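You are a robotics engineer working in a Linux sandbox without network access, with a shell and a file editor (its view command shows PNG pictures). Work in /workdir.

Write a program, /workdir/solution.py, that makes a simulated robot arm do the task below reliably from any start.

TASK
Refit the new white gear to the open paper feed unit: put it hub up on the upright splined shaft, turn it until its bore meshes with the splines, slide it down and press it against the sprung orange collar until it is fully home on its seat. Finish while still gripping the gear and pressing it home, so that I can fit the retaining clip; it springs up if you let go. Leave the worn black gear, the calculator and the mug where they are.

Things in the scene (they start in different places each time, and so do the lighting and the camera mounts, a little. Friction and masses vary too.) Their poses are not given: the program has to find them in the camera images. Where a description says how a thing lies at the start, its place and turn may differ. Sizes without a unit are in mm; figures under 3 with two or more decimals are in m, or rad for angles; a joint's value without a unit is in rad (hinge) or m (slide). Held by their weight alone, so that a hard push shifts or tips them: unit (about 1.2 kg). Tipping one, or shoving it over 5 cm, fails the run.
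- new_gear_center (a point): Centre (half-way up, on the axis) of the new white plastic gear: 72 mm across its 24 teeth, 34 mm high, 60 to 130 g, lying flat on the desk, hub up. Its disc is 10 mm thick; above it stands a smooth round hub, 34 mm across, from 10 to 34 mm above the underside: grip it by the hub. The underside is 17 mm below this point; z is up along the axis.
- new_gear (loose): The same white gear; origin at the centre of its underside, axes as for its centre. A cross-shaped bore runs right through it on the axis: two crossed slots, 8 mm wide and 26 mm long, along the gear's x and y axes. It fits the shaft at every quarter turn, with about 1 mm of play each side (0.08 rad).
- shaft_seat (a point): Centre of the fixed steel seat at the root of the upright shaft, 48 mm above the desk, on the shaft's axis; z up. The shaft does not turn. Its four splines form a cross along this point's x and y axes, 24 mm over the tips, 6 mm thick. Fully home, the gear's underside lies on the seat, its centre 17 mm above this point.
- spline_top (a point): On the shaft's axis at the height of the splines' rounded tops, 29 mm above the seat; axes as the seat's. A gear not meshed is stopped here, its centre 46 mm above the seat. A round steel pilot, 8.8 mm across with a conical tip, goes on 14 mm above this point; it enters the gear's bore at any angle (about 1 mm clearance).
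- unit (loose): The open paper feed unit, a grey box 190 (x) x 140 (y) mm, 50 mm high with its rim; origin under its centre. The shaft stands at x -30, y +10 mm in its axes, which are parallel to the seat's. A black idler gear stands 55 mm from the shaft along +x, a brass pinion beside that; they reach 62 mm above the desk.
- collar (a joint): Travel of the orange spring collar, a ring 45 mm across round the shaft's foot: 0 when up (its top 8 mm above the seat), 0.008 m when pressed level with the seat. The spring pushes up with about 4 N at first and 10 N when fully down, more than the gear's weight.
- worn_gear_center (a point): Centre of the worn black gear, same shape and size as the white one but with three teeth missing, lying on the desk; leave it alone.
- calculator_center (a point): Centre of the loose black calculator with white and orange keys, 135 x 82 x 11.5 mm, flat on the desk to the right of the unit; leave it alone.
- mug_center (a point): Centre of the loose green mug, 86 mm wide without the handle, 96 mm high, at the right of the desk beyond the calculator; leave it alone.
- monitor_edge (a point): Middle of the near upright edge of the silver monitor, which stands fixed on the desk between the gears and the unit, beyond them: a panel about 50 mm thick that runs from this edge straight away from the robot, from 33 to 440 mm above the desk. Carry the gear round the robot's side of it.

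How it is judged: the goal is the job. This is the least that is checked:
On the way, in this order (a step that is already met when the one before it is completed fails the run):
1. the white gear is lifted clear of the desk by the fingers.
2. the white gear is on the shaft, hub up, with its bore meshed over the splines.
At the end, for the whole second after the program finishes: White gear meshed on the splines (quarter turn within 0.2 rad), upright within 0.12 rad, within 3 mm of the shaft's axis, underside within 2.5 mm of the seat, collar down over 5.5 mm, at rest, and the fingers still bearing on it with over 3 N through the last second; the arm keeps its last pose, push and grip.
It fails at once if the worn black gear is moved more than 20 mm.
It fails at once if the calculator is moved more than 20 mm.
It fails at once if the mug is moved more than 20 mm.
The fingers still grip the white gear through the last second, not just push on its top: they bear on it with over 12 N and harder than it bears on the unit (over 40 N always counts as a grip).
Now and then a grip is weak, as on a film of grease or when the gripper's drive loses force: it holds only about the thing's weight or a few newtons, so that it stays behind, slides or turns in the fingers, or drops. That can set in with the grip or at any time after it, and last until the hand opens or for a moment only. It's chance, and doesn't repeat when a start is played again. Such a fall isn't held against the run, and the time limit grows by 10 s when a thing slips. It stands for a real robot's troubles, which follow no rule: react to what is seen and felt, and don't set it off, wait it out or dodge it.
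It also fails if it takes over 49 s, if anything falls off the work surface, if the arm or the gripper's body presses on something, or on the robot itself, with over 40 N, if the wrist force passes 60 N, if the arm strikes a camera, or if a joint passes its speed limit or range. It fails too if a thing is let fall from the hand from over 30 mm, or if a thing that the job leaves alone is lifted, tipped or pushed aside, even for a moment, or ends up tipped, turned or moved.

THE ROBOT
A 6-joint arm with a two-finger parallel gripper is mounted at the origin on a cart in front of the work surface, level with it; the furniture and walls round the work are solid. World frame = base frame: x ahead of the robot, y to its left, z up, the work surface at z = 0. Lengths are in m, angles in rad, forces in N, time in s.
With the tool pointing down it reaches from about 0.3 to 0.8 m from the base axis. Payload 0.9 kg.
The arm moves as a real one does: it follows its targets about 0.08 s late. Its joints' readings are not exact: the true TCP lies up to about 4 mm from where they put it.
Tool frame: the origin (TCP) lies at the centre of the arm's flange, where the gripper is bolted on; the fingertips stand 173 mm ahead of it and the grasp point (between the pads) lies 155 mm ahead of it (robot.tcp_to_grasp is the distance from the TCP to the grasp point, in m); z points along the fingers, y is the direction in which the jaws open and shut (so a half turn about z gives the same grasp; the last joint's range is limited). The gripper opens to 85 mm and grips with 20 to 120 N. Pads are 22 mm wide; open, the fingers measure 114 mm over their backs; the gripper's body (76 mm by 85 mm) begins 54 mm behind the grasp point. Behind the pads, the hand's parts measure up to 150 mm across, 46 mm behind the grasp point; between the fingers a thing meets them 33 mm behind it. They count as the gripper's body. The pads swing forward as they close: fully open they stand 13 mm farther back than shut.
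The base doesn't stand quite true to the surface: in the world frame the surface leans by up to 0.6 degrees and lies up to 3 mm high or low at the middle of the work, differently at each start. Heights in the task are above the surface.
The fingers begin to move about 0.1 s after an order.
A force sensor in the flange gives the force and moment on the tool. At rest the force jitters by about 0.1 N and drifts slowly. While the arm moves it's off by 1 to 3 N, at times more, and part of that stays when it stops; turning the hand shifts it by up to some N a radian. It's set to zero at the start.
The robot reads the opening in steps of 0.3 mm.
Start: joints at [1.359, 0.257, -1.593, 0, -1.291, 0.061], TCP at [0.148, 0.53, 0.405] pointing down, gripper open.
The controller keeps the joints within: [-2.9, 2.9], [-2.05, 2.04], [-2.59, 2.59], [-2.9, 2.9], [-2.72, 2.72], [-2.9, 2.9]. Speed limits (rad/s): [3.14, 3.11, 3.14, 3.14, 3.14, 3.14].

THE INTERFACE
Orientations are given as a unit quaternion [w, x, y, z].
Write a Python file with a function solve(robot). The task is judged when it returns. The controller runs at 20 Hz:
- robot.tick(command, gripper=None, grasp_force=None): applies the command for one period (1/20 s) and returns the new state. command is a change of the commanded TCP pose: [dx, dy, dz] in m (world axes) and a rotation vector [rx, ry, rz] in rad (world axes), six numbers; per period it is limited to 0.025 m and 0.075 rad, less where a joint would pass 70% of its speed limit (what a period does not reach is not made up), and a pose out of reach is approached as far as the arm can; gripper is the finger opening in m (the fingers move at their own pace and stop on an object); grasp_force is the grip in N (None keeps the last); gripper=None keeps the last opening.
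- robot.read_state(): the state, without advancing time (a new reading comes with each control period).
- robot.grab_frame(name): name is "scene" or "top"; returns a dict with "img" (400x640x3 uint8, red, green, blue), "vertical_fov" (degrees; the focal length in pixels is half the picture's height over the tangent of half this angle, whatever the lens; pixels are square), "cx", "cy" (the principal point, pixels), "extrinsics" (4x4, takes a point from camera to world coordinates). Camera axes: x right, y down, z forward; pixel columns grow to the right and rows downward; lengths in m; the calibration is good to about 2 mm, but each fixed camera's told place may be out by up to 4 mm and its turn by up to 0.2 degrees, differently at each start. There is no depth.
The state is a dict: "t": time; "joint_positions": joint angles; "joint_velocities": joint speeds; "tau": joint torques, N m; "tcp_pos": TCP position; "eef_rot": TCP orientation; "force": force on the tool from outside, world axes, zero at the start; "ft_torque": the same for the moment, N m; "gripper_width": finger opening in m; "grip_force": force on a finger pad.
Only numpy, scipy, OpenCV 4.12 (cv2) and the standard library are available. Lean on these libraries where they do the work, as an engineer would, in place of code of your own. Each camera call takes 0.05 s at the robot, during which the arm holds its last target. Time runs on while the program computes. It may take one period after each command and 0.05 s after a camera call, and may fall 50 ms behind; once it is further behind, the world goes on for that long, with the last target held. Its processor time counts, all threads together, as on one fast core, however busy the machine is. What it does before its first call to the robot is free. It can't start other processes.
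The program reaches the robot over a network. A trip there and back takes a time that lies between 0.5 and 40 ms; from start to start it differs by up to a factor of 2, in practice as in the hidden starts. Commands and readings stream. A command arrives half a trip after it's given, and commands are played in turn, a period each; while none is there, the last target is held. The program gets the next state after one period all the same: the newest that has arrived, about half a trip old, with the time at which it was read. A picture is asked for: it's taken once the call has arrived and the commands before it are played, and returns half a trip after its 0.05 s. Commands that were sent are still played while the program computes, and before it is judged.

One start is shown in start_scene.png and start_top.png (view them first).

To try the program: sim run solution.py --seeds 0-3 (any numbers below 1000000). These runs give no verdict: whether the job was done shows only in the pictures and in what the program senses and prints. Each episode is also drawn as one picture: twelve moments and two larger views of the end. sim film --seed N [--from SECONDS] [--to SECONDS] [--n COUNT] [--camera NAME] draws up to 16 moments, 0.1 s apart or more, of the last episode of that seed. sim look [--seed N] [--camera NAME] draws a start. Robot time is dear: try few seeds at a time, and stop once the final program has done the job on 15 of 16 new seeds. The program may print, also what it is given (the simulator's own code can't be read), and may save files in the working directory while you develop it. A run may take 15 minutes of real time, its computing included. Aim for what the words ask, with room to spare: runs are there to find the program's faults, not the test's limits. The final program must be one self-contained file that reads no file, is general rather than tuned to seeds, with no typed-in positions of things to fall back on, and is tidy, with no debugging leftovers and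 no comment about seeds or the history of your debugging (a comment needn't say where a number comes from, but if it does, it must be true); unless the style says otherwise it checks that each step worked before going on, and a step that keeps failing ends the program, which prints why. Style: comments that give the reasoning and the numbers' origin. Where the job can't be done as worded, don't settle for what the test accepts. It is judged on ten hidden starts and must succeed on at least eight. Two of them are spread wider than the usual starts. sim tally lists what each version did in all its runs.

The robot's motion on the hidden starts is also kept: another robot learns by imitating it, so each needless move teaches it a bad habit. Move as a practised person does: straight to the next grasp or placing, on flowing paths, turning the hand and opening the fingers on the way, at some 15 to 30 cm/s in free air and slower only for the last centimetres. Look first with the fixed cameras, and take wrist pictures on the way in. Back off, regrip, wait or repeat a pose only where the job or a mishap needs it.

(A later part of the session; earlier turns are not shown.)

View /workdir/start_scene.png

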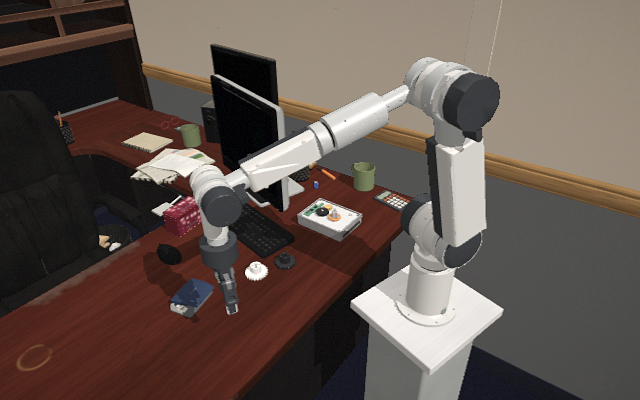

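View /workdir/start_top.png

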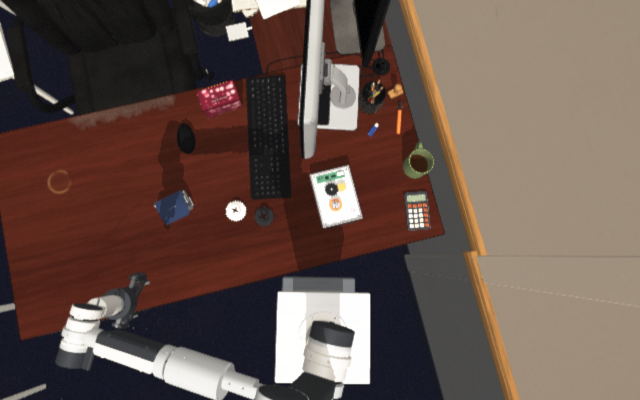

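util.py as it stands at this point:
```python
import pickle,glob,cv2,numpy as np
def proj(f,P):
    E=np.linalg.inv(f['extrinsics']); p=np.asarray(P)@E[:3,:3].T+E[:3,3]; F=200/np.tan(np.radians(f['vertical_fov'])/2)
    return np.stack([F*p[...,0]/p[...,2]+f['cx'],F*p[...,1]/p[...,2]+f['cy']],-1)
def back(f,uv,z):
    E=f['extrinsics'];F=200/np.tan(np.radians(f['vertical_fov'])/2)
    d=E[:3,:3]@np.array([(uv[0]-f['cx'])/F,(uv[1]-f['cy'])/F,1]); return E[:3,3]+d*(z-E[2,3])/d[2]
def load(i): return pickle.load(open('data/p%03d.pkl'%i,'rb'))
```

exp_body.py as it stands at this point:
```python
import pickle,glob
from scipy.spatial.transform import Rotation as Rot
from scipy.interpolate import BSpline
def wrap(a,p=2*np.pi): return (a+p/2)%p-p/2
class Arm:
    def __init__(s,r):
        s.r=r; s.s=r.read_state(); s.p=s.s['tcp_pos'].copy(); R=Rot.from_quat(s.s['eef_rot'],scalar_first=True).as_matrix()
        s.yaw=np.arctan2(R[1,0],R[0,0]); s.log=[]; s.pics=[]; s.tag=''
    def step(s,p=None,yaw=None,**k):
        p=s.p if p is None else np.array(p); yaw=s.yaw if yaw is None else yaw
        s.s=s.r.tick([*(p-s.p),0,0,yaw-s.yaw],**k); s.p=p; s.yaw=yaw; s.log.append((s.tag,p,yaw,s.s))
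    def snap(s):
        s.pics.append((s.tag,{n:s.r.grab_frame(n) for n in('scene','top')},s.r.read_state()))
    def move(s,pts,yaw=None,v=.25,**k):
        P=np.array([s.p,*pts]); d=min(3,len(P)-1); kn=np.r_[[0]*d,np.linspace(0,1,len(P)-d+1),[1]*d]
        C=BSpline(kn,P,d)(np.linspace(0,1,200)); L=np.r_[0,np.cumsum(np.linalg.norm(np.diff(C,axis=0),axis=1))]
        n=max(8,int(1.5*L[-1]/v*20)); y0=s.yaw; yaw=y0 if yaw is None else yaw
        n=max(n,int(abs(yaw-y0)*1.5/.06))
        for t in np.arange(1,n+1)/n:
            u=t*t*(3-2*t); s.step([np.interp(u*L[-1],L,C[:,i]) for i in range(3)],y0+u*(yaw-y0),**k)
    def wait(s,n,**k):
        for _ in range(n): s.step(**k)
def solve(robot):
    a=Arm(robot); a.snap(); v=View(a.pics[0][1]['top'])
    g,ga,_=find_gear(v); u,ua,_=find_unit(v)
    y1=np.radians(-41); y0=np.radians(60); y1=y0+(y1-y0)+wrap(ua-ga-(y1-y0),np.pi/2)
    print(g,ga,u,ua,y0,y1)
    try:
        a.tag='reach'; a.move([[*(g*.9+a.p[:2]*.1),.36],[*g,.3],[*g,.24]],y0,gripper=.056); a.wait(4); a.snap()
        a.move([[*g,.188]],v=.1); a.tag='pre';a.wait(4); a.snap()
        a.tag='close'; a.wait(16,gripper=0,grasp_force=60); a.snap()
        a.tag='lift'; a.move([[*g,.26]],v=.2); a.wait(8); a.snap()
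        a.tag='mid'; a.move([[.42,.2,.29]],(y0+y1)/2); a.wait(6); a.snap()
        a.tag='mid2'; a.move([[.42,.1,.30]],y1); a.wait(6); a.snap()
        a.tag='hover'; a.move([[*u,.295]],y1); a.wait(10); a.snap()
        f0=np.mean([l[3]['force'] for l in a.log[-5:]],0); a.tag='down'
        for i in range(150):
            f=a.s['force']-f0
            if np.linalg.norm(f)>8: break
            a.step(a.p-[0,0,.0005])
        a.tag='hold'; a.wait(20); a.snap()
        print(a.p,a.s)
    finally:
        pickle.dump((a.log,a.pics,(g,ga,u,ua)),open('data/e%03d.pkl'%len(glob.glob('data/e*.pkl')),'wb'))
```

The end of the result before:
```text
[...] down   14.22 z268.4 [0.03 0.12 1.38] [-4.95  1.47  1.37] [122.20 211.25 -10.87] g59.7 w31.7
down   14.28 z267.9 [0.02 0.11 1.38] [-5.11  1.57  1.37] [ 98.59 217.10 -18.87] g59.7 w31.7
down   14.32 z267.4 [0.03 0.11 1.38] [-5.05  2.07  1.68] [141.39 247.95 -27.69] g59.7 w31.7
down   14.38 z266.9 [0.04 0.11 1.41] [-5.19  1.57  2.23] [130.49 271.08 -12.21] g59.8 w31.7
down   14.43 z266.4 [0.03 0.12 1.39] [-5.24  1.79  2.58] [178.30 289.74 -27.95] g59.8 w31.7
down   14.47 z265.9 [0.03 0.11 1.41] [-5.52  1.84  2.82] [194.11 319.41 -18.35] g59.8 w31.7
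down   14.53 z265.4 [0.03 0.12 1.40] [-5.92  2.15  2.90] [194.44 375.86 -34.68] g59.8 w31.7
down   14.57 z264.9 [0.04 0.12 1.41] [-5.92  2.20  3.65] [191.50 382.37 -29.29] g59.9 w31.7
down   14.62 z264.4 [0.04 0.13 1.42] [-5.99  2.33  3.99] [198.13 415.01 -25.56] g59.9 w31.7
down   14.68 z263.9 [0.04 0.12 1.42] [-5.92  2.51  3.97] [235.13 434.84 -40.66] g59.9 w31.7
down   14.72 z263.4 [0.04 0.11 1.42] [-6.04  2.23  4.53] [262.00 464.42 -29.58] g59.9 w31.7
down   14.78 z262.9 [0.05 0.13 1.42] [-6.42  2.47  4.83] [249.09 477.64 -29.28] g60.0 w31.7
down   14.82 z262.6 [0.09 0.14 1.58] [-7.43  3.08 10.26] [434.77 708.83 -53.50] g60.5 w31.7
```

```bash
cd /workdir; cat > solution.py <<'E'
"""Refit the white gear on the splined shaft of the paper feed unit.

The fixed cameras show about 3.5 mm per pixel and, like the arm, are a few mm
out, while the gear has 1 mm of play. So the work is shared:
  * sub-pixel fits find the gear, its bore's angle, the shaft and the monitor;
  * two pictures taken as the fingers close tie the cameras to the hand, which
    brings the bore within reach of the pilot's cone;
  * from there on the hand gives way to what the wrist feels.
The gear is gripped with the fingertips down on its disc. That squares it in
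the hand and fixes its height there, so each contact is known by its height.

Units are m, rad, N and s. Sizes of things are those of the task description.
"""
from collections import deque, namedtuple

import cv2
import numpy as np
from scipy.interpolate import BSpline
from scipy.optimize import approx_fprime, least_squares
from scipy.spatial.transform import Rotation
from scipy.special import expit

cv2.setNumThreads(1)            # processor time counts over all threads

GEAR_R, GEAR_H, DISC_H, TEETH = 0.036, 0.034, 0.010, 24
SLOT_HALF_WIDTH, SLOT_HALF_LENGTH = 0.004, 0.013
UNIT_HALF, UNIT_H = np.array([0.095, 0.070]), 0.050
SHAFT_IN_UNIT = np.array([-0.030, 0.010])
SEAT_Z, MONITOR_FOOT_Z = 0.048, 0.033               # above the desk
COLLAR_TOP, SPLINE_TOP, PILOT_TOP = 0.008, 0.029, 0.043     # above the seat
COLLAR_R, COLLAR_Z = 0.0225, SEAT_Z + COLLAR_TOP
QUARTER = np.pi / 2
UP = np.array([0.0, 0.0, 1.0])

DT = 0.05
SPEED, ACCEL, TURN_RATE = 0.28, 0.7, 1.2    # free air; the limit on turning is 1.5 rad/s
OPENING = 0.056     # 11 mm each side of the hub, yet the fingertips land on the disc
GRIP = 60.0         # well over the 40 N that always counts as a grip
OPEN_TIPS = 0.1686  # flange to fingertips at OPENING: 173 mm less the pads' swing
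SWING = 0.0045      # the pads' advance from OPENING to the hub, plus a hair of gap
LEVER = OPEN_TIPS + SWING + DISC_H          # flange to the held gear's underside
PRESS = 20.0        # twice the collar's spring, a third of the wrist's limit

Gear = namedtuple("Gear", "xy z angle")     # z: its underside above the desk


class Failure(Exception):
    """A step cannot be done; the message says why."""


class Dropped(Exception):
    """The gear has left the fingers."""


class Weak(Exception):
    """The gear is still between the fingers, but they hardly hold it."""


def wrap(angle, period):
    return (angle + period / 2) % period - period / 2


def heading(angle):
    return np.stack([np.cos(angle), np.sin(angle)], axis=-1)


def azimuth(v):
    return np.arctan2(v[..., 1], v[..., 0])


def turned(v, angle):
    c, s = np.cos(angle), np.sin(angle)
    return np.array([c * v[0] - s * v[1], s * v[0] + c * v[1], v[2]])


# ------------------------------------------------------------------ seeing

# Plan views cover the arm's reach over the desk; columns are x, rows are y.
PLAN_ORIGIN, PLAN_STEP, PLAN_SIZE = np.array([0.15, -0.70]), 0.0025, (280, 560)


class View:
    """One camera picture with its told calibration."""

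    def __init__(self, robot, name):
        frame = robot.grab_frame(name)
        self.name, self.img = name, frame["img"]
        self.focal = len(self.img) / 2 / np.tan(np.radians(frame["vertical_fov"]) / 2)
        pose = np.asarray(frame["extrinsics"])
        self.eye = pose[:3, 3]
        lens = np.array([[self.focal, 0, frame["cx"]], [0, self.focal, frame["cy"]], [0, 0, 1]])
        self.rays = lens @ pose[:3, :3].T

    def _plane(self, z):
        """Homography from the level plane at height z to the picture."""
        return self.rays @ np.column_stack([np.eye(3)[:, :2], z * UP - self.eye])

    @staticmethod
    def _map(points, homography):
        points = np.asarray(points, float)
        return cv2.perspectiveTransform(points.reshape(-1, 1, 2), homography).reshape(points.shape)

    def pixel(self, xy, z):
        return self._map(xy, self._plane(z))

    def ground(self, uv, z):
        return self._map(uv, np.linalg.inv(self._plane(z)))

    def green(self, uv):
        """The green channel, where white things stand out best from the red desk."""
        channel = self.img[..., 1].astype(np.float32)
        return cv2.remap(channel, uv.astype(np.float32), None, cv2.INTER_CUBIC)

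    def plan(self, z):
        grid = np.array([[PLAN_STEP, 0, PLAN_ORIGIN[0]], [0, PLAN_STEP, PLAN_ORIGIN[1]], [0, 0, 1]])
        return cv2.warpPerspective(self.img, self._plane(z) @ grid, PLAN_SIZE,
                                   flags=cv2.INTER_LINEAR | cv2.WARP_INVERSE_MAP).astype(np.float32)

    def patch(self, xy, z, radius):
        """Places and colours of the pixels round a point."""
        n = int(radius * self.focal / np.linalg.norm(np.r_[xy, z] - self.eye)) + 1
        uv = np.mgrid[-n:n + 1, -n:n + 1].reshape(2, -1).T + np.rint(self.pixel(xy, z)).astype(int)
        uv = np.clip(uv, 0, np.array(self.img.shape[1::-1]) - 1)
        return uv, self.img[uv[:, 1], uv[:, 0]].astype(float)


def ring(inner, outer):
    """Averaging kernel over a ring in a plan view."""
    radius = np.hypot(*np.mgrid[-20:21, -20:21]) * PLAN_STEP
    kernel = ((radius >= inner) & (radius < outer)).astype(np.float32)
    return kernel / kernel.sum()


def best_match(image, kernel):
    _, score, _, cell = cv2.minMaxLoc(cv2.filter2D(image.astype(np.float32), -1, kernel))
    return PLAN_ORIGIN + PLAN_STEP * np.array(cell), score


def fit_disc(distance, values, xy, radius):
    """Fit a disc with an edge one pixel soft; distance(centre) gives each pixel's radius."""
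    def misfit(q):
        return q[3] + q[4] * expit((q[2] - distance(q[:2])) / 0.001) - values
    start = [*xy, radius, values.min(), np.ptp(values)]
    return least_squares(misfit, start, x_scale=[0.001] * 3 + [10, 10], max_nfev=8,
                         loss="soft_l1", f_scale=20)


def bore_angle(top, xy, z):
    """Angle of the cross in the hub's top, and how well a cross matches (-1 to 1)."""
    uv, rgb = top.patch(xy, z + GEAR_H, 0.020)
    offset = top.ground(uv, z + GEAR_H) - xy
    on_hub = np.hypot(*offset.T) < 0.0145
    dark = rgb[on_hub, 2].mean() - rgb[on_hub, 2]
    shifts = np.mgrid[-1:2, -1:2].reshape(2, -1).T * 0.001
    offset = offset[on_hub] - shifts[:, None]
    angles = np.radians(np.arange(0, 90, 1.5))
    a, b = np.abs(offset @ heading(angles).T), np.abs(offset @ heading(angles + QUARTER).T)
    cross = (expit((SLOT_HALF_WIDTH - np.minimum(a, b)) / 0.001)
             * expit((SLOT_HALF_LENGTH - np.maximum(a, b)) / 0.001))
    cross -= cross.mean(axis=1, keepdims=True)
    match = dark @ cross / (np.linalg.norm(cross, axis=1) * np.linalg.norm(dark) + 1e-9)
    return angles[match.max(axis=0).argmax()], match.max()


def find_gear(top):
    """The white gear in the top view: a white disc, darker all round. None if not seen."""
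    white = top.plan(DISC_H).min(axis=2) > 120
    xy, score = best_match(white, ring(0.018, 0.031) - ring(0.040, 0.048))
    if score < 0.75:
        return None
    uv, rgb = top.patch(xy, DISC_H, 0.045)
    places = top.ground(uv, DISC_H)
    rim = np.abs(np.hypot(*(places - xy).T) - GEAR_R) < 0.009
    fit = fit_disc(lambda c: np.hypot(*(places[rim] - c).T), rgb[rim, 1], xy, GEAR_R)
    xy = fit.x[:2]
    angle, match = bore_angle(top, xy, 0.0)
    # A tooth lies on each slot's axis, so the ripple that the teeth leave in the
    # misfit gives the angle more finely than the cross, which picks the tooth.
    offset = places[rim] - xy
    weight = np.exp(-((np.hypot(*offset.T) - fit.x[2]) / 0.003) ** 2)
    tooth = np.angle(-np.sum(fit.fun * weight * np.exp(1j * TEETH * azimuth(offset)))) / TEETH
    return Gear(xy, 0.0, angle + wrap(tooth - angle, 2 * np.pi / TEETH))


def trace_gear(scene, xy, z):
    """The gear's axis from its disc's outline in the oblique view, or None.

    Only the near side and the flanks are used, as the fingers hide the rest.
    """
    facing = azimuth(scene.eye[:2] - xy)
    around = np.radians(np.r_[-120:-95:5, -85:86:5, 100:121:5])
    height = np.where(np.abs(around) < QUARTER, z, z + DISC_H)
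    rim = (GEAR_R - 0.001) * heading(facing + around)       # the teeth blur to a little less

    def outline(centre, scale=1.0):
        points = np.c_[centre + scale * rim, height] - scene.eye
        uvw = points @ scene.rays.T
        return uvw[:, :2] / uvw[:, 2:]

    for search in (4.0, 1.5):       # pixels: first for the cameras' errors, then finely
        start = outline(xy)
        tangent = scene.pixel(xy + rim + 0.001 * heading(facing + around + QUARTER), z) - scene.pixel(xy + rim, z)
        normal = heading(azimuth(tangent) + QUARTER)
        normal *= np.sign(np.sum(normal * (outline(xy, 1.1) - start), axis=1))[:, None]
        steps = np.arange(-search, search + 0.01, 0.1)
        line = start[:, None] + steps[:, None] * normal[:, None]
        inside, outside = (scene.green(line + s * 0.6 * normal[:, None]) for s in (-1, 1))
        fall = (inside - outside) * (outside < 110)
        seen = fall.max(axis=1) > 40
        if seen.sum() < 15:
            return None
        edge = line[np.arange(len(line)), fall.argmax(axis=1)]
        fit = least_squares(lambda c: np.sum((outline(c) - edge) * normal, axis=1)[seen], xy,
                            x_scale=0.001, loss="cauchy", f_scale=0.3, max_nfev=12)
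        xy = fit.x
    return xy if np.sum(np.abs(fit.fun) < 0.5) >= 0.5 * len(around) else None


def trace_collar(view, xy):
    """The shaft's axis from the orange collar's outline near xy, or None."""
    uv, rgb = view.patch(xy, COLLAR_Z, 0.036)
    upper = view.ground(uv, COLLAR_Z)
    side = view.ground(uv, COLLAR_Z - 0.005) - upper        # its wall shows too, some 5 mm of it
    orange = (rgb[:, 0] - rgb[:, 2]) * (rgb[:, 0] > 1.1 * rgb[:, 1] - 25)
    away = heading(azimuth(xy - view.eye[:2]))

    def distance(centre, pick):
        a, d = upper[pick] - centre, side[pick]
        t = np.clip(-np.sum(a * d, axis=1) / np.sum(d * d, axis=1), 0, 1)
        return np.hypot(*(a + t[:, None] * d).T)

    # Start from the best ring within the 12 mm by which the cameras may disagree.
    trials = xy + np.mgrid[-6:7, -6:7].reshape(2, -1).T * 0.002
    radius = np.linalg.norm(upper - trials[:, None], axis=2)
    band = np.exp(-((radius - 0.019) / 0.003) ** 2) - np.exp(-(radius / 0.010) ** 2)
    xy = trials[np.argmax(band @ orange)]
    for _ in range(2):
        offset = upper - xy
        pick = (np.hypot(*offset.T) > 0.019) & (distance(xy, slice(None)) < 0.028)
        if view.name == "scene":    # the shaft hides the far side
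            pick &= (offset @ away < 0) | (np.abs(offset @ [-away[1], away[0]]) > 0.015)
        fit = fit_disc(lambda c: distance(c, pick), orange[pick], xy, COLLAR_R)
        xy = fit.x[:2]
    return xy if abs(fit.x[2] - COLLAR_R) < 0.003 and fit.x[4] > 60 else None


def find_shaft(top):
    """The shaft's place, and the splines' angle, which is that of the unit's outline."""
    plan = top.plan(COLLAR_Z)
    orange = np.maximum(plan[..., 0] - plan[..., 2], 0) * (plan[..., 0] > 140)
    xy, _ = best_match(orange, ring(0.016, 0.022) - ring(0, 0.012) - ring(0.026, 0.031))
    xy = trace_collar(top, xy)
    if xy is None:
        raise Failure("the orange collar is not to be seen")
    along, one = np.linspace(-0.9, 0.9, 12), np.ones(12)
    sides = np.r_[np.c_[one, along], np.c_[-one, along], np.c_[along, one], np.c_[along, -one]]
    angles = np.radians(np.arange(-180, 180, 0.5))

    def brightness(margin):
        points = (sides * (UNIT_HALF + margin) - SHAFT_IN_UNIT) @ [1, 1j] * np.exp(1j * angles)[:, None]
        return top.green(top.pixel(xy + np.stack([points.real, points.imag], -1), UNIT_H)).mean(axis=1)

    contrast = brightness(-0.002) - brightness(0.002)
    if contrast.max() < 30:
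        raise Failure("the unit's outline is not to be seen round the collar")
    return xy, angles[contrast.argmax()]


def bare_desk(plan):
    """The desk is red in light and in shadow; the things on it are not."""
    return plan[..., 0] - plan[..., 1] > 0.22 * plan[..., 0]


def find_monitor(top, gear_xy, shaft_xy, shaft_angle):
    """Foot of the monitor's near edge: the near end of a long grey strip between gear and unit."""
    plan = top.plan(MONITOR_FOOT_Z)
    desk = bare_desk(plan)
    grey = (~desk & (plan[..., 1] > 0.55 * np.median(plan[..., 0][desk]))).astype(np.uint8)
    centre = shaft_xy - turned([*SHAFT_IN_UNIT, 0], shaft_angle)[:2]
    unit = cv2.boxPoints((tuple((centre - PLAN_ORIGIN) / PLAN_STEP),
                          tuple((2 * UNIT_HALF + 0.02) / PLAN_STEP), np.degrees(shaft_angle)))
    cv2.fillConvexPoly(grey, np.rint(unit).astype(np.int32), 0)
    strips = cv2.morphologyEx(grey, cv2.MORPH_OPEN, np.ones((9, 41), np.uint8))   # 22 x 100 mm
    places = PLAN_ORIGIN + PLAN_STEP * np.argwhere(strips)[:, ::-1]
    places = places[(places[:, 0] > min(gear_xy[0], shaft_xy[0]))
                    & ((places[:, 1] - gear_xy[1]) * (places[:, 1] - shaft_xy[1]) < 0)]
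    if not len(places):
        raise Failure("the monitor is not to be seen, so there is no safe way round it")
    near = places[:, 0].min()
    return np.array([near, places[places[:, 0] < near + 0.02, 1].mean()])


class Survey:
    """Weighs all sightings of gear and shaft against the stated errors of cameras, desk and arm.

    The unknowns are counted in standard deviations, taken as about half of
    each stated bound. They are small, so one linear step solves for them.
    """

    SPREAD = {
        "top": [0.002] * 3 + [0.0016] * 3,      # a camera's place (4 mm) and turn (0.2 degrees)
        "scene": [0.002] * 3 + [0.0016] * 3,
        "desk": [0.0017, 0.004, 0.004],         # height (3 mm) and lean (0.6 degrees)
        "arm": [0.0013] * 3,                    # TCP error (4 mm in all); swings with the arm
        "drift": [0.0005] * 3,                  # its change from the gear to the shaft
        "gear": [0.1, 0.1, 0.0003],
        "shaft": [0.1, 0.1],
    }

    def __init__(self, gear, shaft_xy):
        self.seen_gear, self.seen_shaft = gear, shaft_xy
        self.sightings, self.grasp = [], None
        self.splits = np.cumsum([len(s) for s in self.SPREAD.values()])
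        self.spread = np.concatenate(list(self.SPREAD.values()))

    def _unpack(self, x):
        return dict(zip(self.SPREAD, np.split(x * self.spread, self.splits[:-1])))

    def _on_desk(self, e, xy):
        return np.r_[xy, e["desk"] @ np.r_[1, xy - (self.seen_gear.xy + self.seen_shaft) / 2]]

    def gear(self, e):
        return self._on_desk(e, self.seen_gear.xy) + self.seen_gear.z * UP + e["gear"]

    def seat(self, e):
        return self._on_desk(e, self.seen_shaft + e["shaft"]) + SEAT_Z * UP

    def _hand(self, e):
        return self.grasp[0] + turned(e["arm"], azimuth(self.grasp[0]))

    def gripped(self, e):
        """The fingers centre the gear across the jaws and leave it as it lay along the pads."""
        jaws = np.r_[heading(self.grasp[1] + QUARTER), 0]
        gear = self.gear(e)
        return gear + jaws * (jaws @ (self._hand(e) - gear))

    def sight(self, view, thing, above, xy, z, blur):
        """Note that the point `above` over `thing` showed where (xy, z) would; blur in pixels."""
        if xy is not None:
            self.sightings.append((view, thing, above, view.pixel(xy, z), blur))

    def _misfit(self, x):
        e, rows = self._unpack(x), []
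        for view, thing, above, uv, blur in self.sightings:
            shift, turn = np.split(e[view.name], 2)
            ray = thing(e) + above * UP - view.eye - shift
            uvw = view.rays @ (ray - np.cross(turn, ray))
            rows.append((uvw[:2] / uvw[2] - uv) / blur)
        return np.concatenate(rows)

    def solve(self):
        zero = np.zeros(len(self.spread))
        slope = approx_fprime(zero, self._misfit, 1e-3)
        gain = np.linalg.solve(slope.T @ slope + np.eye(len(zero)), slope.T)
        return self._unpack(-gain @ self._misfit(zero))

    def home(self, turn):
        """The TCP reading that puts the gripped gear on the seat, once turned by `turn`."""
        e = self.solve()
        seat = self.seat(e)
        in_hand = turned(self.gripped(e) - self._hand(e), turn)
        return seat - in_hand - turned(e["arm"], azimuth(seat)) - e["drift"]


# ------------------------------------------------------------------ moving

def curve(points):
    """A smooth path from the first point to the last that leans towards those between."""
    degree = min(3, len(points) - 1)
    knots = np.r_[np.zeros(degree), np.linspace(0, 1, len(points) - degree + 1), np.ones(degree)]
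    return BSpline(knots, np.array(points), degree)(np.linspace(0, 1, 150))


class Arm:
    """The hand, pointing down, with its commanded place and yaw and a zeroed wrist sensor."""

    def __init__(self, robot):
        self.robot, self.state = robot, robot.read_state()
        self.target = np.array(self.state["tcp_pos"])
        self.yaw = azimuth(Rotation.from_quat(self.state["eef_rot"], scalar_first=True).apply([1, 0, 0]))
        self.velocity = np.zeros(3)
        self.wrenches = deque([np.zeros(6)], maxlen=8)
        self.zero = np.zeros(6)

    @property
    def place(self):
        return np.array(self.state["tcp_pos"])

    def step(self, move=(0, 0, 0), turn=0.0, opening=None):
        self.state = self.robot.tick([*move, 0, 0, turn], gripper=opening, grasp_force=GRIP)
        self.target = self.target + move
        self.yaw += turn
        self.velocity = np.asarray(move) / DT
        self.wrenches.append(np.r_[self.state["force"], self.state["ft_torque"]])

    def tare(self, count):
        self.zero = np.mean(list(self.wrenches)[-count:], axis=0)

    def load(self, count=1):
        return np.mean(list(self.wrenches)[-count:], axis=0) - self.zero

    def brake(self):
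        while np.linalg.norm(self.velocity) > 0.04:
            self.step(self.velocity * DT * 0.6)
        self.step()

    def follow(self, path, yaw, end_speed=0.0, opening=None, watch=None):
        """Run along a path, easing off in bends and towards the end, turning on the way."""
        ds = np.maximum(np.linalg.norm(np.diff(path, axis=0), axis=1), 1e-9)
        s = np.r_[0, np.cumsum(ds)]
        bend = np.linalg.norm(np.diff(np.diff(path, axis=0) / ds[:, None], axis=0), axis=1) / ds[1:]
        turn, span = yaw - self.yaw, 0.9 * s[-1]            # the turn is over before the arrival
        cruise = min(SPEED, TURN_RATE * span / (1.5 * abs(turn) + 1e-9))
        v2 = np.r_[0, np.minimum(cruise ** 2, 1.5 * ACCEL / (bend + 1e-9)), end_speed ** 2]
        gained = 2 * ACCEL * s
        v2 = np.minimum(np.minimum.accumulate(v2 - gained) + gained,
                        np.minimum.accumulate((v2 + gained)[::-1])[::-1] - gained)
        v = np.sqrt(np.maximum(v2, 0))
        t = np.r_[0, np.cumsum(2 * ds / (v[1:] + v[:-1]))]
        first_yaw = self.yaw
        for d in np.interp(np.linspace(0, t[-1], int(t[-1] / DT) + 2)[1:], t, s):
            u = min(d / span, 1)
            point = np.array([np.interp(d, s, axis) for axis in path.T])
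            self.step(point - self.target, first_yaw + turn * u * u * (3 - 2 * u) - self.yaw, opening)
            if watch:
                watch()

    def give(self, down, gain, turn=0.0):
        """One period of going down while giving way sideways by `gain` m per N.

        The side load is read from the moment: over the long lever to the gear it
        is finer than the force reading, and shifts far less when the hand turns.
        """
        moment = self.load()[3:]
        side = np.array([-moment[1], moment[0]]) / LEVER
        size = np.linalg.norm(side) + 1e-9
        shift = side / size * min(gain * max(size - 0.15, 0), 0.0008)       # 0.15 N is noise
        twist = np.sign(moment[2]) * max(abs(moment[2]) - 0.06, 0)
        self.step([*shift, -down], turn + np.clip(0.05 * twist, -0.01, 0.01))
        return size


# ------------------------------------------------------------------ the job

class Job:
    def __init__(self, robot):
        self.robot, self.arm = robot, Arm(robot)
        self.top, self.scene = View(robot, "top"), View(robot, "scene")
        self.gear = find_gear(self.top)
        if self.gear is None:
            raise Failure("the white gear is not to be seen")
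        self.shaft, self.spline_angle = find_shaft(self.top)
        self.shaft_aslant = trace_collar(self.scene, self.shaft)
        self.monitor = find_monitor(self.top, self.gear.xy, self.shaft, self.spline_angle)
        self.first_top = self.top
        self.survey = self.home = None

    def monitor_gap(self, xy):
        """Distance from the monitor's middle plane, which runs on from its edge along x."""
        offset = xy - self.monitor
        return np.hypot(np.minimum(offset[..., 0], 0), offset[..., 1])

    def route(self, rise, goal, drop):
        """Up by `rise`, across, and down by `drop` onto the goal, round the monitor if need be."""
        start = self.arm.target
        a, b = start + rise * UP, goal + drop * UP
        # The wrist stands 85 mm out and the panel 25 mm; 30 mm more is margin.
        room = min(0.14, self.monitor_gap(start[:2]) - 0.003, self.monitor_gap(goal[:2]) - 0.003)
        for detour in np.arange(0, 0.3, 0.015):
            via = (a + b) / 2 - [detour, 0, 0]
            path = curve([start, *([a] if rise else []), via, b, goal + drop / 2 * UP, goal])
            if self.monitor_gap(path[:, :2]).min() >= room:
                return path
        raise Failure("there is no way round the monitor")

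    def grasp_yaw(self, turn):
        """The hub is round, so take the yaw that keeps the fingers clear and the wrist easy."""
        gear = self.gear
        yaws = azimuth(gear.xy) + np.radians(np.arange(-90, 90, 5))
        clutter = (~bare_desk(self.top.plan(gear.z + 0.02))).astype(np.float32)
        out, across = np.mgrid[0.044:0.075:0.004, -0.016:0.017:0.004].reshape(2, -1)
        out, across = np.r_[out, -out], np.r_[across, across]
        places = gear.xy + out[:, None] * heading(yaws + QUARTER)[:, None] + across[:, None] * heading(yaws)[:, None]
        cells = ((places - PLAN_ORIGIN) / PLAN_STEP).astype(np.float32)
        weight = np.exp(-np.abs(out) / 0.012)
        crowding = cv2.remap(clutter, cells, None, cv2.INTER_LINEAR) @ weight / weight.sum()
        # At the shaft, the knuckles (75 mm out) must also keep off the monitor.
        knuckles = self.shaft + 0.075 * np.stack([s * heading(yaws + turn + QUARTER) for s in (1, -1)])
        squeeze = np.maximum(0.06 - self.monitor_gap(knuckles).min(axis=0), 0)
        return yaws[np.argmin(20 * crowding + 50 * squeeze + 0.3 * (yaws - azimuth(gear.xy)) ** 2)]

    def touch_disc(self, depth):
        """Lower the open fingers until they meet the disc, then make room for their swing."""
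        arm, floor = self.arm, self.arm.target[2] - depth
        for _ in range(3):
            arm.step(-0.0008 * UP)
        arm.tare(2)
        while arm.load()[2] < 2.5:
            if arm.target[2] < floor:
                return False
            arm.step(-0.0008 * UP)
        arm.step((arm.place[2] + SWING - arm.target[2]) * UP)
        return True

    def close(self):
        """Wait for the fingers to shut on the hub; whether they hold it firmly."""
        firm = 0
        for _ in range(14):
            self.arm.step(opening=0.0)
            state = self.arm.state
            firm = firm + 1 if state["grip_force"] > 0.7 * GRIP and 0.028 < state["gripper_width"] < 0.036 else 0
            if firm == 2:
                return True
        return False

    def release(self):
        for _ in range(12):
            self.arm.step(opening=OPENING)
            if self.arm.state["gripper_width"] > OPENING - 0.002:
                break

    def check_held(self):
        if self.arm.state["gripper_width"] < 0.024:
            raise Dropped

    def pick(self, turn):
        arm, gear = self.arm, self.gear
        survey = self.survey = Survey(gear, self.shaft)
        survey.sight(self.first_top, survey.seat, COLLAR_TOP, self.shaft, COLLAR_Z, 0.15)
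        survey.sight(self.scene, survey.seat, COLLAR_TOP, self.shaft_aslant, COLLAR_Z, 0.25)
        survey.sight(self.top, survey.gear, DISC_H, gear.xy, gear.z + DISC_H, 0.12)
        # Start feeling 10 mm above the disc: desk and arm together may be 7 mm out.
        goal = survey.gear(survey.solve()) + (DISC_H + OPEN_TIPS + 0.010) * UP
        arm.follow(self.route(0, goal, 0.12), self.grasp_yaw(turn), 0.016, OPENING)
        if not self.touch_disc(0.024):
            raise Failure("the fingers did not find the gear")
        arm.step(opening=0.0)
        before = View(self.robot, "scene")
        lying = trace_gear(before, gear.xy, gear.z)
        if not self.close():
            raise Failure("no grip")
        after = View(self.robot, "scene")
        survey.grasp = (arm.place, arm.yaw)
        survey.sight(before, survey.gear, 0, lying, gear.z, 0.2)
        survey.sight(after, survey.gripped, 0, trace_gear(after, gear.xy, gear.z), gear.z, 0.2)
        self.home = survey.home(turn)

    def carry(self, turn):
        goal = self.home + (PILOT_TOP + 0.014) * UP
        self.arm.follow(self.route(0.09, goal, 0.045), self.arm.yaw + turn, 0.025, watch=self.check_held)
        for _ in range(6):
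            self.arm.step(-0.0012 * UP)
        self.arm.tare(4)

    def height(self):
        """The gear's underside above the seat."""
        return self.arm.place[2] - self.home[2]

    def slide(self, until):
        """Go down, giving way sideways; False if the gear stops above the height `until`."""
        arm, side, stalled = self.arm, 0.0, 0
        while self.height() > until:
            self.check_held()
            push = arm.load()[2]
            down = np.interp(push, [1.5, 4, 7, 20], [0.0012 / (1 + side / 1.5), 0.0002, 0, -0.0004])
            side = arm.give(down, 0.00025 if self.height() > SPLINE_TOP - 0.004 else 0.00008)
            stalled = stalled + 1 if push > 4 else 0
            if stalled > 10:
                return False
        return True

    def press(self):
        arm, steady = self.arm, 0
        for _ in range(100):
            self.check_held()
            push = arm.load()[2]
            down = np.interp(push, [1, 4, 11, 14, PRESS, 40], [0.0013, 0.0008, 0.0005, 0.00012, 0, -0.0003])
            arm.give(down, 0.00005)
            steady = steady + 1 if abs(push - PRESS) < 3 else 0
            if steady > 6:
                return

    def run(self):
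        turn = wrap(self.spline_angle - self.gear.angle, QUARTER)
        self.pick(turn)
        self.carry(turn)
        if not self.slide(SPLINE_TOP - 0.009):
            raise Failure("stalled at %.4f" % self.height())
        self.press()
        print("home", self.height(), (self.arm.place - self.home) * 1e3, self.arm.load())


def solve(robot):
    try:
        Job(robot).run()
    except Failure as why:
        print("Stopped:", why)
E
cat > t2.py <<'E'
from util import load; from solution import *; import time,pickle
np.set_printoptions(precision=4,suppress=True,linewidth=200)
class R:
    def __init__(s,fr): s.fr=fr
    def grab_frame(s,n): f=s.fr[n]; return f[0] if isinstance(f,list) else f
mm=lambda a,b: None if a is None else np.round((a-b)*1e3,1)
for i in range(12):
    s,fr=load(i); top,sc=View(R(fr),'top'),View(R(fr),'scene'); t=time.process_time()
    g=find_gear(top); u,a=find_shaft(top); u2=trace_collar(sc,u); m=find_monitor(top,g.xy,u,a);t1=time.process_time(); g2=trace_gear(sc,g.xy,0)
    print(i,g.xy,'%.1f'%np.degrees(g.angle),u,'%.1f'%np.degrees(a),m,mm(u2,u),mm(g2,g.xy),'%.3f %.3f'%(t1-t,time.process_time()-t1))
for e in range(3):
    log,pics,inf=pickle.load(open('data/e%03d.pkl'%e,'rb'))
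    for k in range(4): print(pics[k][0],mm(trace_gear(View(R(pics[k][1]),'scene'),inf[0],0),inf[0]),end=' ')
    print()
E
python3 t2.py
```

```text
0 [0.5877 0.4225] 34.3 [0.4517 0.0169] -33.0 [0.62   0.0632] [-9.6 -0.6] None 0.069 0.007
1 [0.4828 0.396 ] 75.5 [ 0.4611 -0.0659] 30.0 [0.615  0.0686] [ 1.3 -0.3] None 0.057 0.005
2 [0.4577 0.3343] 25.1 [ 0.5471 -0.0348] -27.5 [0.6225 0.0645] [-10.9  10.8] [-4.8  3.7] 0.053 0.005
3 [0.4989 0.3682] 44.0 [ 0.4492 -0.1329] 5.5 [0.6175 0.0608] [2.3 4.1] None 0.076 0.008
4 [0.5812 0.4111] 44.1 [ 0.4884 -0.0769] -29.0 [0.615  0.0636] [ 8.3 -2.3] None 0.072 0.008
5 [0.3617 0.241 ] 81.3 [ 0.4081 -0.094 ] -15.0 [0.62   0.0623] [4.7 1.7] [ 7.1 -0.4] 0.051 0.005
6 [0.4354 0.2568] 29.0 [ 0.4473 -0.0758] -8.5 [0.62   0.0632] [ 7.5 -0.9] [ 9.  -1.2] 0.053 0.005
7 [0.5607 0.3517] 85.1 [ 0.5028 -0.0377] -18.5 [0.6225 0.0629] [-7.2  1.7] None 0.051 0.005
8 [0.3688 0.2647] 87.6 [ 0.4127 -0.1043] 20.0 [0.62   0.0625] [ 9.  -2.5] [10.2 -1.9] 0.050 0.005
9 [0.442  0.3405] 48.7 [ 0.4649 -0.0184] 18.5 [0.625  0.0655] [-8.4  3.2] [-5.9  1.5] 0.049 0.006
10 [0.4946 0.3372] 69.1 [ 0.4547 -0.0663] -24.5 [0.6175 0.0663] [ 0.8 -2.8] [ 5.5 -2.9] 0.051 0.005
11 [0.398  0.3889] 39.8 [ 0.4494 -0.0826] -31.5 [0.61   0.0636] [-0.5  4.6] [-1.6  3.7] 0.064 0.009
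 [-4.8  3.8] reach [-5.1  3.6] pre [-5.1  3.4] close [-4.1  3.1] 
 None reach [ 3.3 -2.2] pre [ 3.4 -2.2] close [-0.8  1.3] 
 None reach [5.1 3.7] pre [5.1 3.8] close [5.7 3.6]
```

```bash
cd /workdir; python3 - <<'E'
s=open('solution.py').read()
s=s.replace("view.patch(xy, COLLAR_Z, 0.036)","view.patch(xy, COLLAR_Z, 0.044)")
s=s.replace("within the 12 mm by which","within the 20 mm by which").replace("np.mgrid[-6:7, -6:7].reshape(2, -1).T * 0.002","np.mgrid[-8:9, -8:9].reshape(2, -1).T * 0.0025")
s=s.replace("""        before = View(self.robot, "scene")
        lying = trace_gear(before, gear.xy, gear.z)""","""        before = View(self.robot, "scene")
        guess = gear.xy if self.shaft_aslant is None else gear.xy + self.shaft_aslant - self.shaft
        lying = trace_gear(before, guess, gear.z)""").replace("trace_gear(after, gear.xy, gear.z)","trace_gear(after, guess, gear.z)")
open('solution.py','w').write(s)
E
cat > dev_tail.py <<'E'

# ---- development wrapper: records everything, then calls the real solve
import pickle as _pk, sys as _sys, time as _time
_solve=solve
np.set_printoptions(precision=2,suppress=True,linewidth=200)
class _Rec:
    def __init__(s,r): s.r=r; s.log=[]; s.pics=[]; s.p=None; s.tcp_to_grasp=r.tcp_to_grasp; s.job=None; s.hook=globals().get('_HOOK')
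    def read_state(s):
        st=s.r.read_state()
        if s.p is None: s.p=np.array(st['tcp_pos']); s.yaw=0
        return st
    def _tag(s):
        f=_sys._getframe(2); names=[]
        while f:
            o=f.f_locals.get('self')
            if isinstance(o,Job): s.job=o; names.append(f.f_code.co_name)
            f=f.f_back
        return names[0] if names else ''
    def grab_frame(s,n):
        f=s.r.grab_frame(n); s.pics.append((s._tag(),n,f,s.r.read_state())); return f
    def tick(s,c,gripper=None,grasp_force=None):
        tag=s._tag()
        if s.hook: c,gripper,grasp_force=s.hook(s,tag,c,gripper,grasp_force)
        st=s.r.tick(c,gripper=gripper,grasp_force=grasp_force); s.p=s.p+c[:3]; s.yaw+=c[5]
        j=s.job; s.log.append((tag,s.p,s.yaw,st,j.arm.zero.copy(),None if j.home is None else j.home.copy())); return st
def solve(robot):
    r=_Rec(robot)
    try: _solve(r)
    finally:
        key='%05d'%(abs(r.pics[0][2]['extrinsics'][0,3])*1e8%1e5)
        _pk.dump((r.log,r.pics),open('data/r%s.pkl'%key,'wb'))
        seq=[];last=None
        for l in r.log:
            if l[0]!=last: seq.append('%s@%.1f'%(l[0],l[3]['t'])); last=l[0]
        print('log',key,' '.join(seq))
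        l=r.log[-1]; st=l[3]
        if l[5] is not None: print('end t %.1f off'%st['t'],(st['tcp_pos']-l[5])*1e3,'F',st['force']-l[4][:3],'M',(st['ft_torque']-l[4][3:])*1e3,'grip %.0f w %.1f'%(st['grip_force'],st['gripper_width']*1e3),'sightings',len(r.job.survey.sightings))
        weak=[(round(l[3]['t'],2),l[0]) for l in r.log if l[0] in('carry','slide','press','mesh') and l[3]['grip_force']<40]
        if weak: print('weak',weak[0],weak[-1])
E
cat > plot.py <<'E'
import pickle,sys,numpy as np
np.set_printoptions(precision=1,suppress=True,linewidth=200,floatmode='fixed')
log,pics=pickle.load(open('data/r%s.pkl'%sys.argv[1],'rb'))
t0,t1=map(float,sys.argv[2:4]); st=int(sys.argv[4]) if len(sys.argv)>4 else 1
for tag,p,yaw,s,zero,home in log[::st]:
    if t0<=s['t']<=t1: print('%-7s %.2f'%(tag[:7],s['t']),(s['tcp_pos']-(0 if home is None else home))*1e3,'%.3f'%yaw,(s['tcp_pos']-p)*1e3,s['force']-zero[:3],np.round((s['ft_torque']-zero[3:])*1e3).astype(int),'g%.0f w%.1f'%(s['grip_force'],s['gripper_width']*1e3))
E
cat > go.sh <<'E'
cat solution.py $2 dev_tail.py > dev.py; sim run dev.py --seeds $1
E
sh go.sh 0-3
```

```text
seed 0: ran (10.98 s, 0.07 s of it while the program computed)
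  peaks (forces smoothed over 0.04 s; joint_speed as a share of its limit): {'wrist_N': 30.92, 'joint_speed': 0.21}
  printed:
    home 0.0005859538168052347 [-1.32  2.12  0.59] [ 1.48 -1.18 22.2  -0.07 -0.07  0.  ]
    log 75640 pick@0.2 touch_disc@2.6 pick@3.2 close@3.3 carry@3.6 slide@6.2 press@7.8
    end t 9.7 off [-1.32  2.12  0.59] F [ 1.48 -1.18 22.2 ] M [-73.14 -66.12   2.1 ] grip 64 w 31.4 sightings 5
seed 1: ran (11.07 s, 0.07 s of it while the program computed)
  peaks (forces smoothed over 0.04 s; joint_speed as a share of its limit): {'wrist_N': 31.51, 'joint_speed': 0.35}
  printed:
    home 0.0012215894305033226 [-1.25  0.11  1.22] [ 2.19  0.13 22.01  0.1  -0.09 -0.03]
    log 78114 pick@0.2 touch_disc@2.3 pick@3.3 close@3.4 carry@3.7 slide@6.4 press@7.8
    end t 9.8 off [-1.25  0.11  1.22] F [ 2.19  0.13 22.01] M [100.17 -89.23 -27.8 ] grip 67 w 32.0 sightings 5
seed 2: stopped at 3.88 s: the program stopped with an error, or used up its computing time (3.88 s, 0.07 s of it while the program computed)
  peaks (forces smoothed over 0.04 s; joint_speed as a share of its limit): {'wrist_N': 17.98, 'joint_speed': 0.16}
  printed:
    Traceback (most recent call last):
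      File "/workdir/dev.py", line 626, in solve
        try: _solve(r)
             ~~~~~~^^^
      File "/workdir/dev.py", line 596, in solve
        Job(robot).run()
        ~~~~~~~~~~~~~~^^
      File "/workdir/dev.py", line 587, in run
        self.carry(turn)
        ~~~~~~~~~~^^^^^^
      File "/workdir/dev.py", line 551, in carry
        self.arm.follow(self.route(0.09, goal, 0.045), self.arm.yaw + turn, 0.025, watch=self.check_held)
        ~~~~~~~~~~~~~~~^^^^^^^^^^^^^^^^^^^^^^^^^^^^^^^^^^^^^^^^^^^^^^^^^^^^^^^^^^^^^^^^^^^^^^^^^^^^^^^^^^
      File "/workdir/dev.py", line 426, in follow
        watch()
        ~~~~~^^
      File "/workdir/dev.py", line 524, in check_held
        raise Dropped
    program.Dropped
    log 67145 pick@0.2 touch_disc@2.3 pick@3.1 close@3.2 carry@3.5
    end t 3.9 off [-94.73 367.19  -9.01] F [0.42 1.56 0.25] M [83.07 -5.89  5.21] grip 0 w 22.9 sightings 5
    weak (3.52, 'carry') (3.88, 'carry')
seed 3: ran (11.48 s, 0.07 s of it while the program computed)
  peaks (forces smoothed over 0.04 s; joint_speed as a share of its limit): {'wrist_N': 31.31, 'joint_speed': 0.19}
  printed:
    home -0.0004754095053342011 [-2.08  0.05 -0.48] [ 0.57 -1.34 22.7  -0.08 -0.07  0.03]
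    log 14419 pick@0.2 touch_disc@2.4 pick@3.4 close@3.5 carry@3.8 slide@6.6 press@8.2
    end t 10.2 off [-2.08  0.05 -0.48] F [ 0.57 -1.34 22.7 ] M [-78.82 -74.64  26.73] grip 66 w 31.7 sightings 5
seed 0 drawn, picture: /workdir/pics/film_19_0.png
seed 1 drawn, picture: /workdir/pics/film_19_1.png
seed 2 drawn, picture: /workdir/pics/film_19_2.png
seed 3 drawn, picture: /workdir/pics/film_19_3.png
4 run
```

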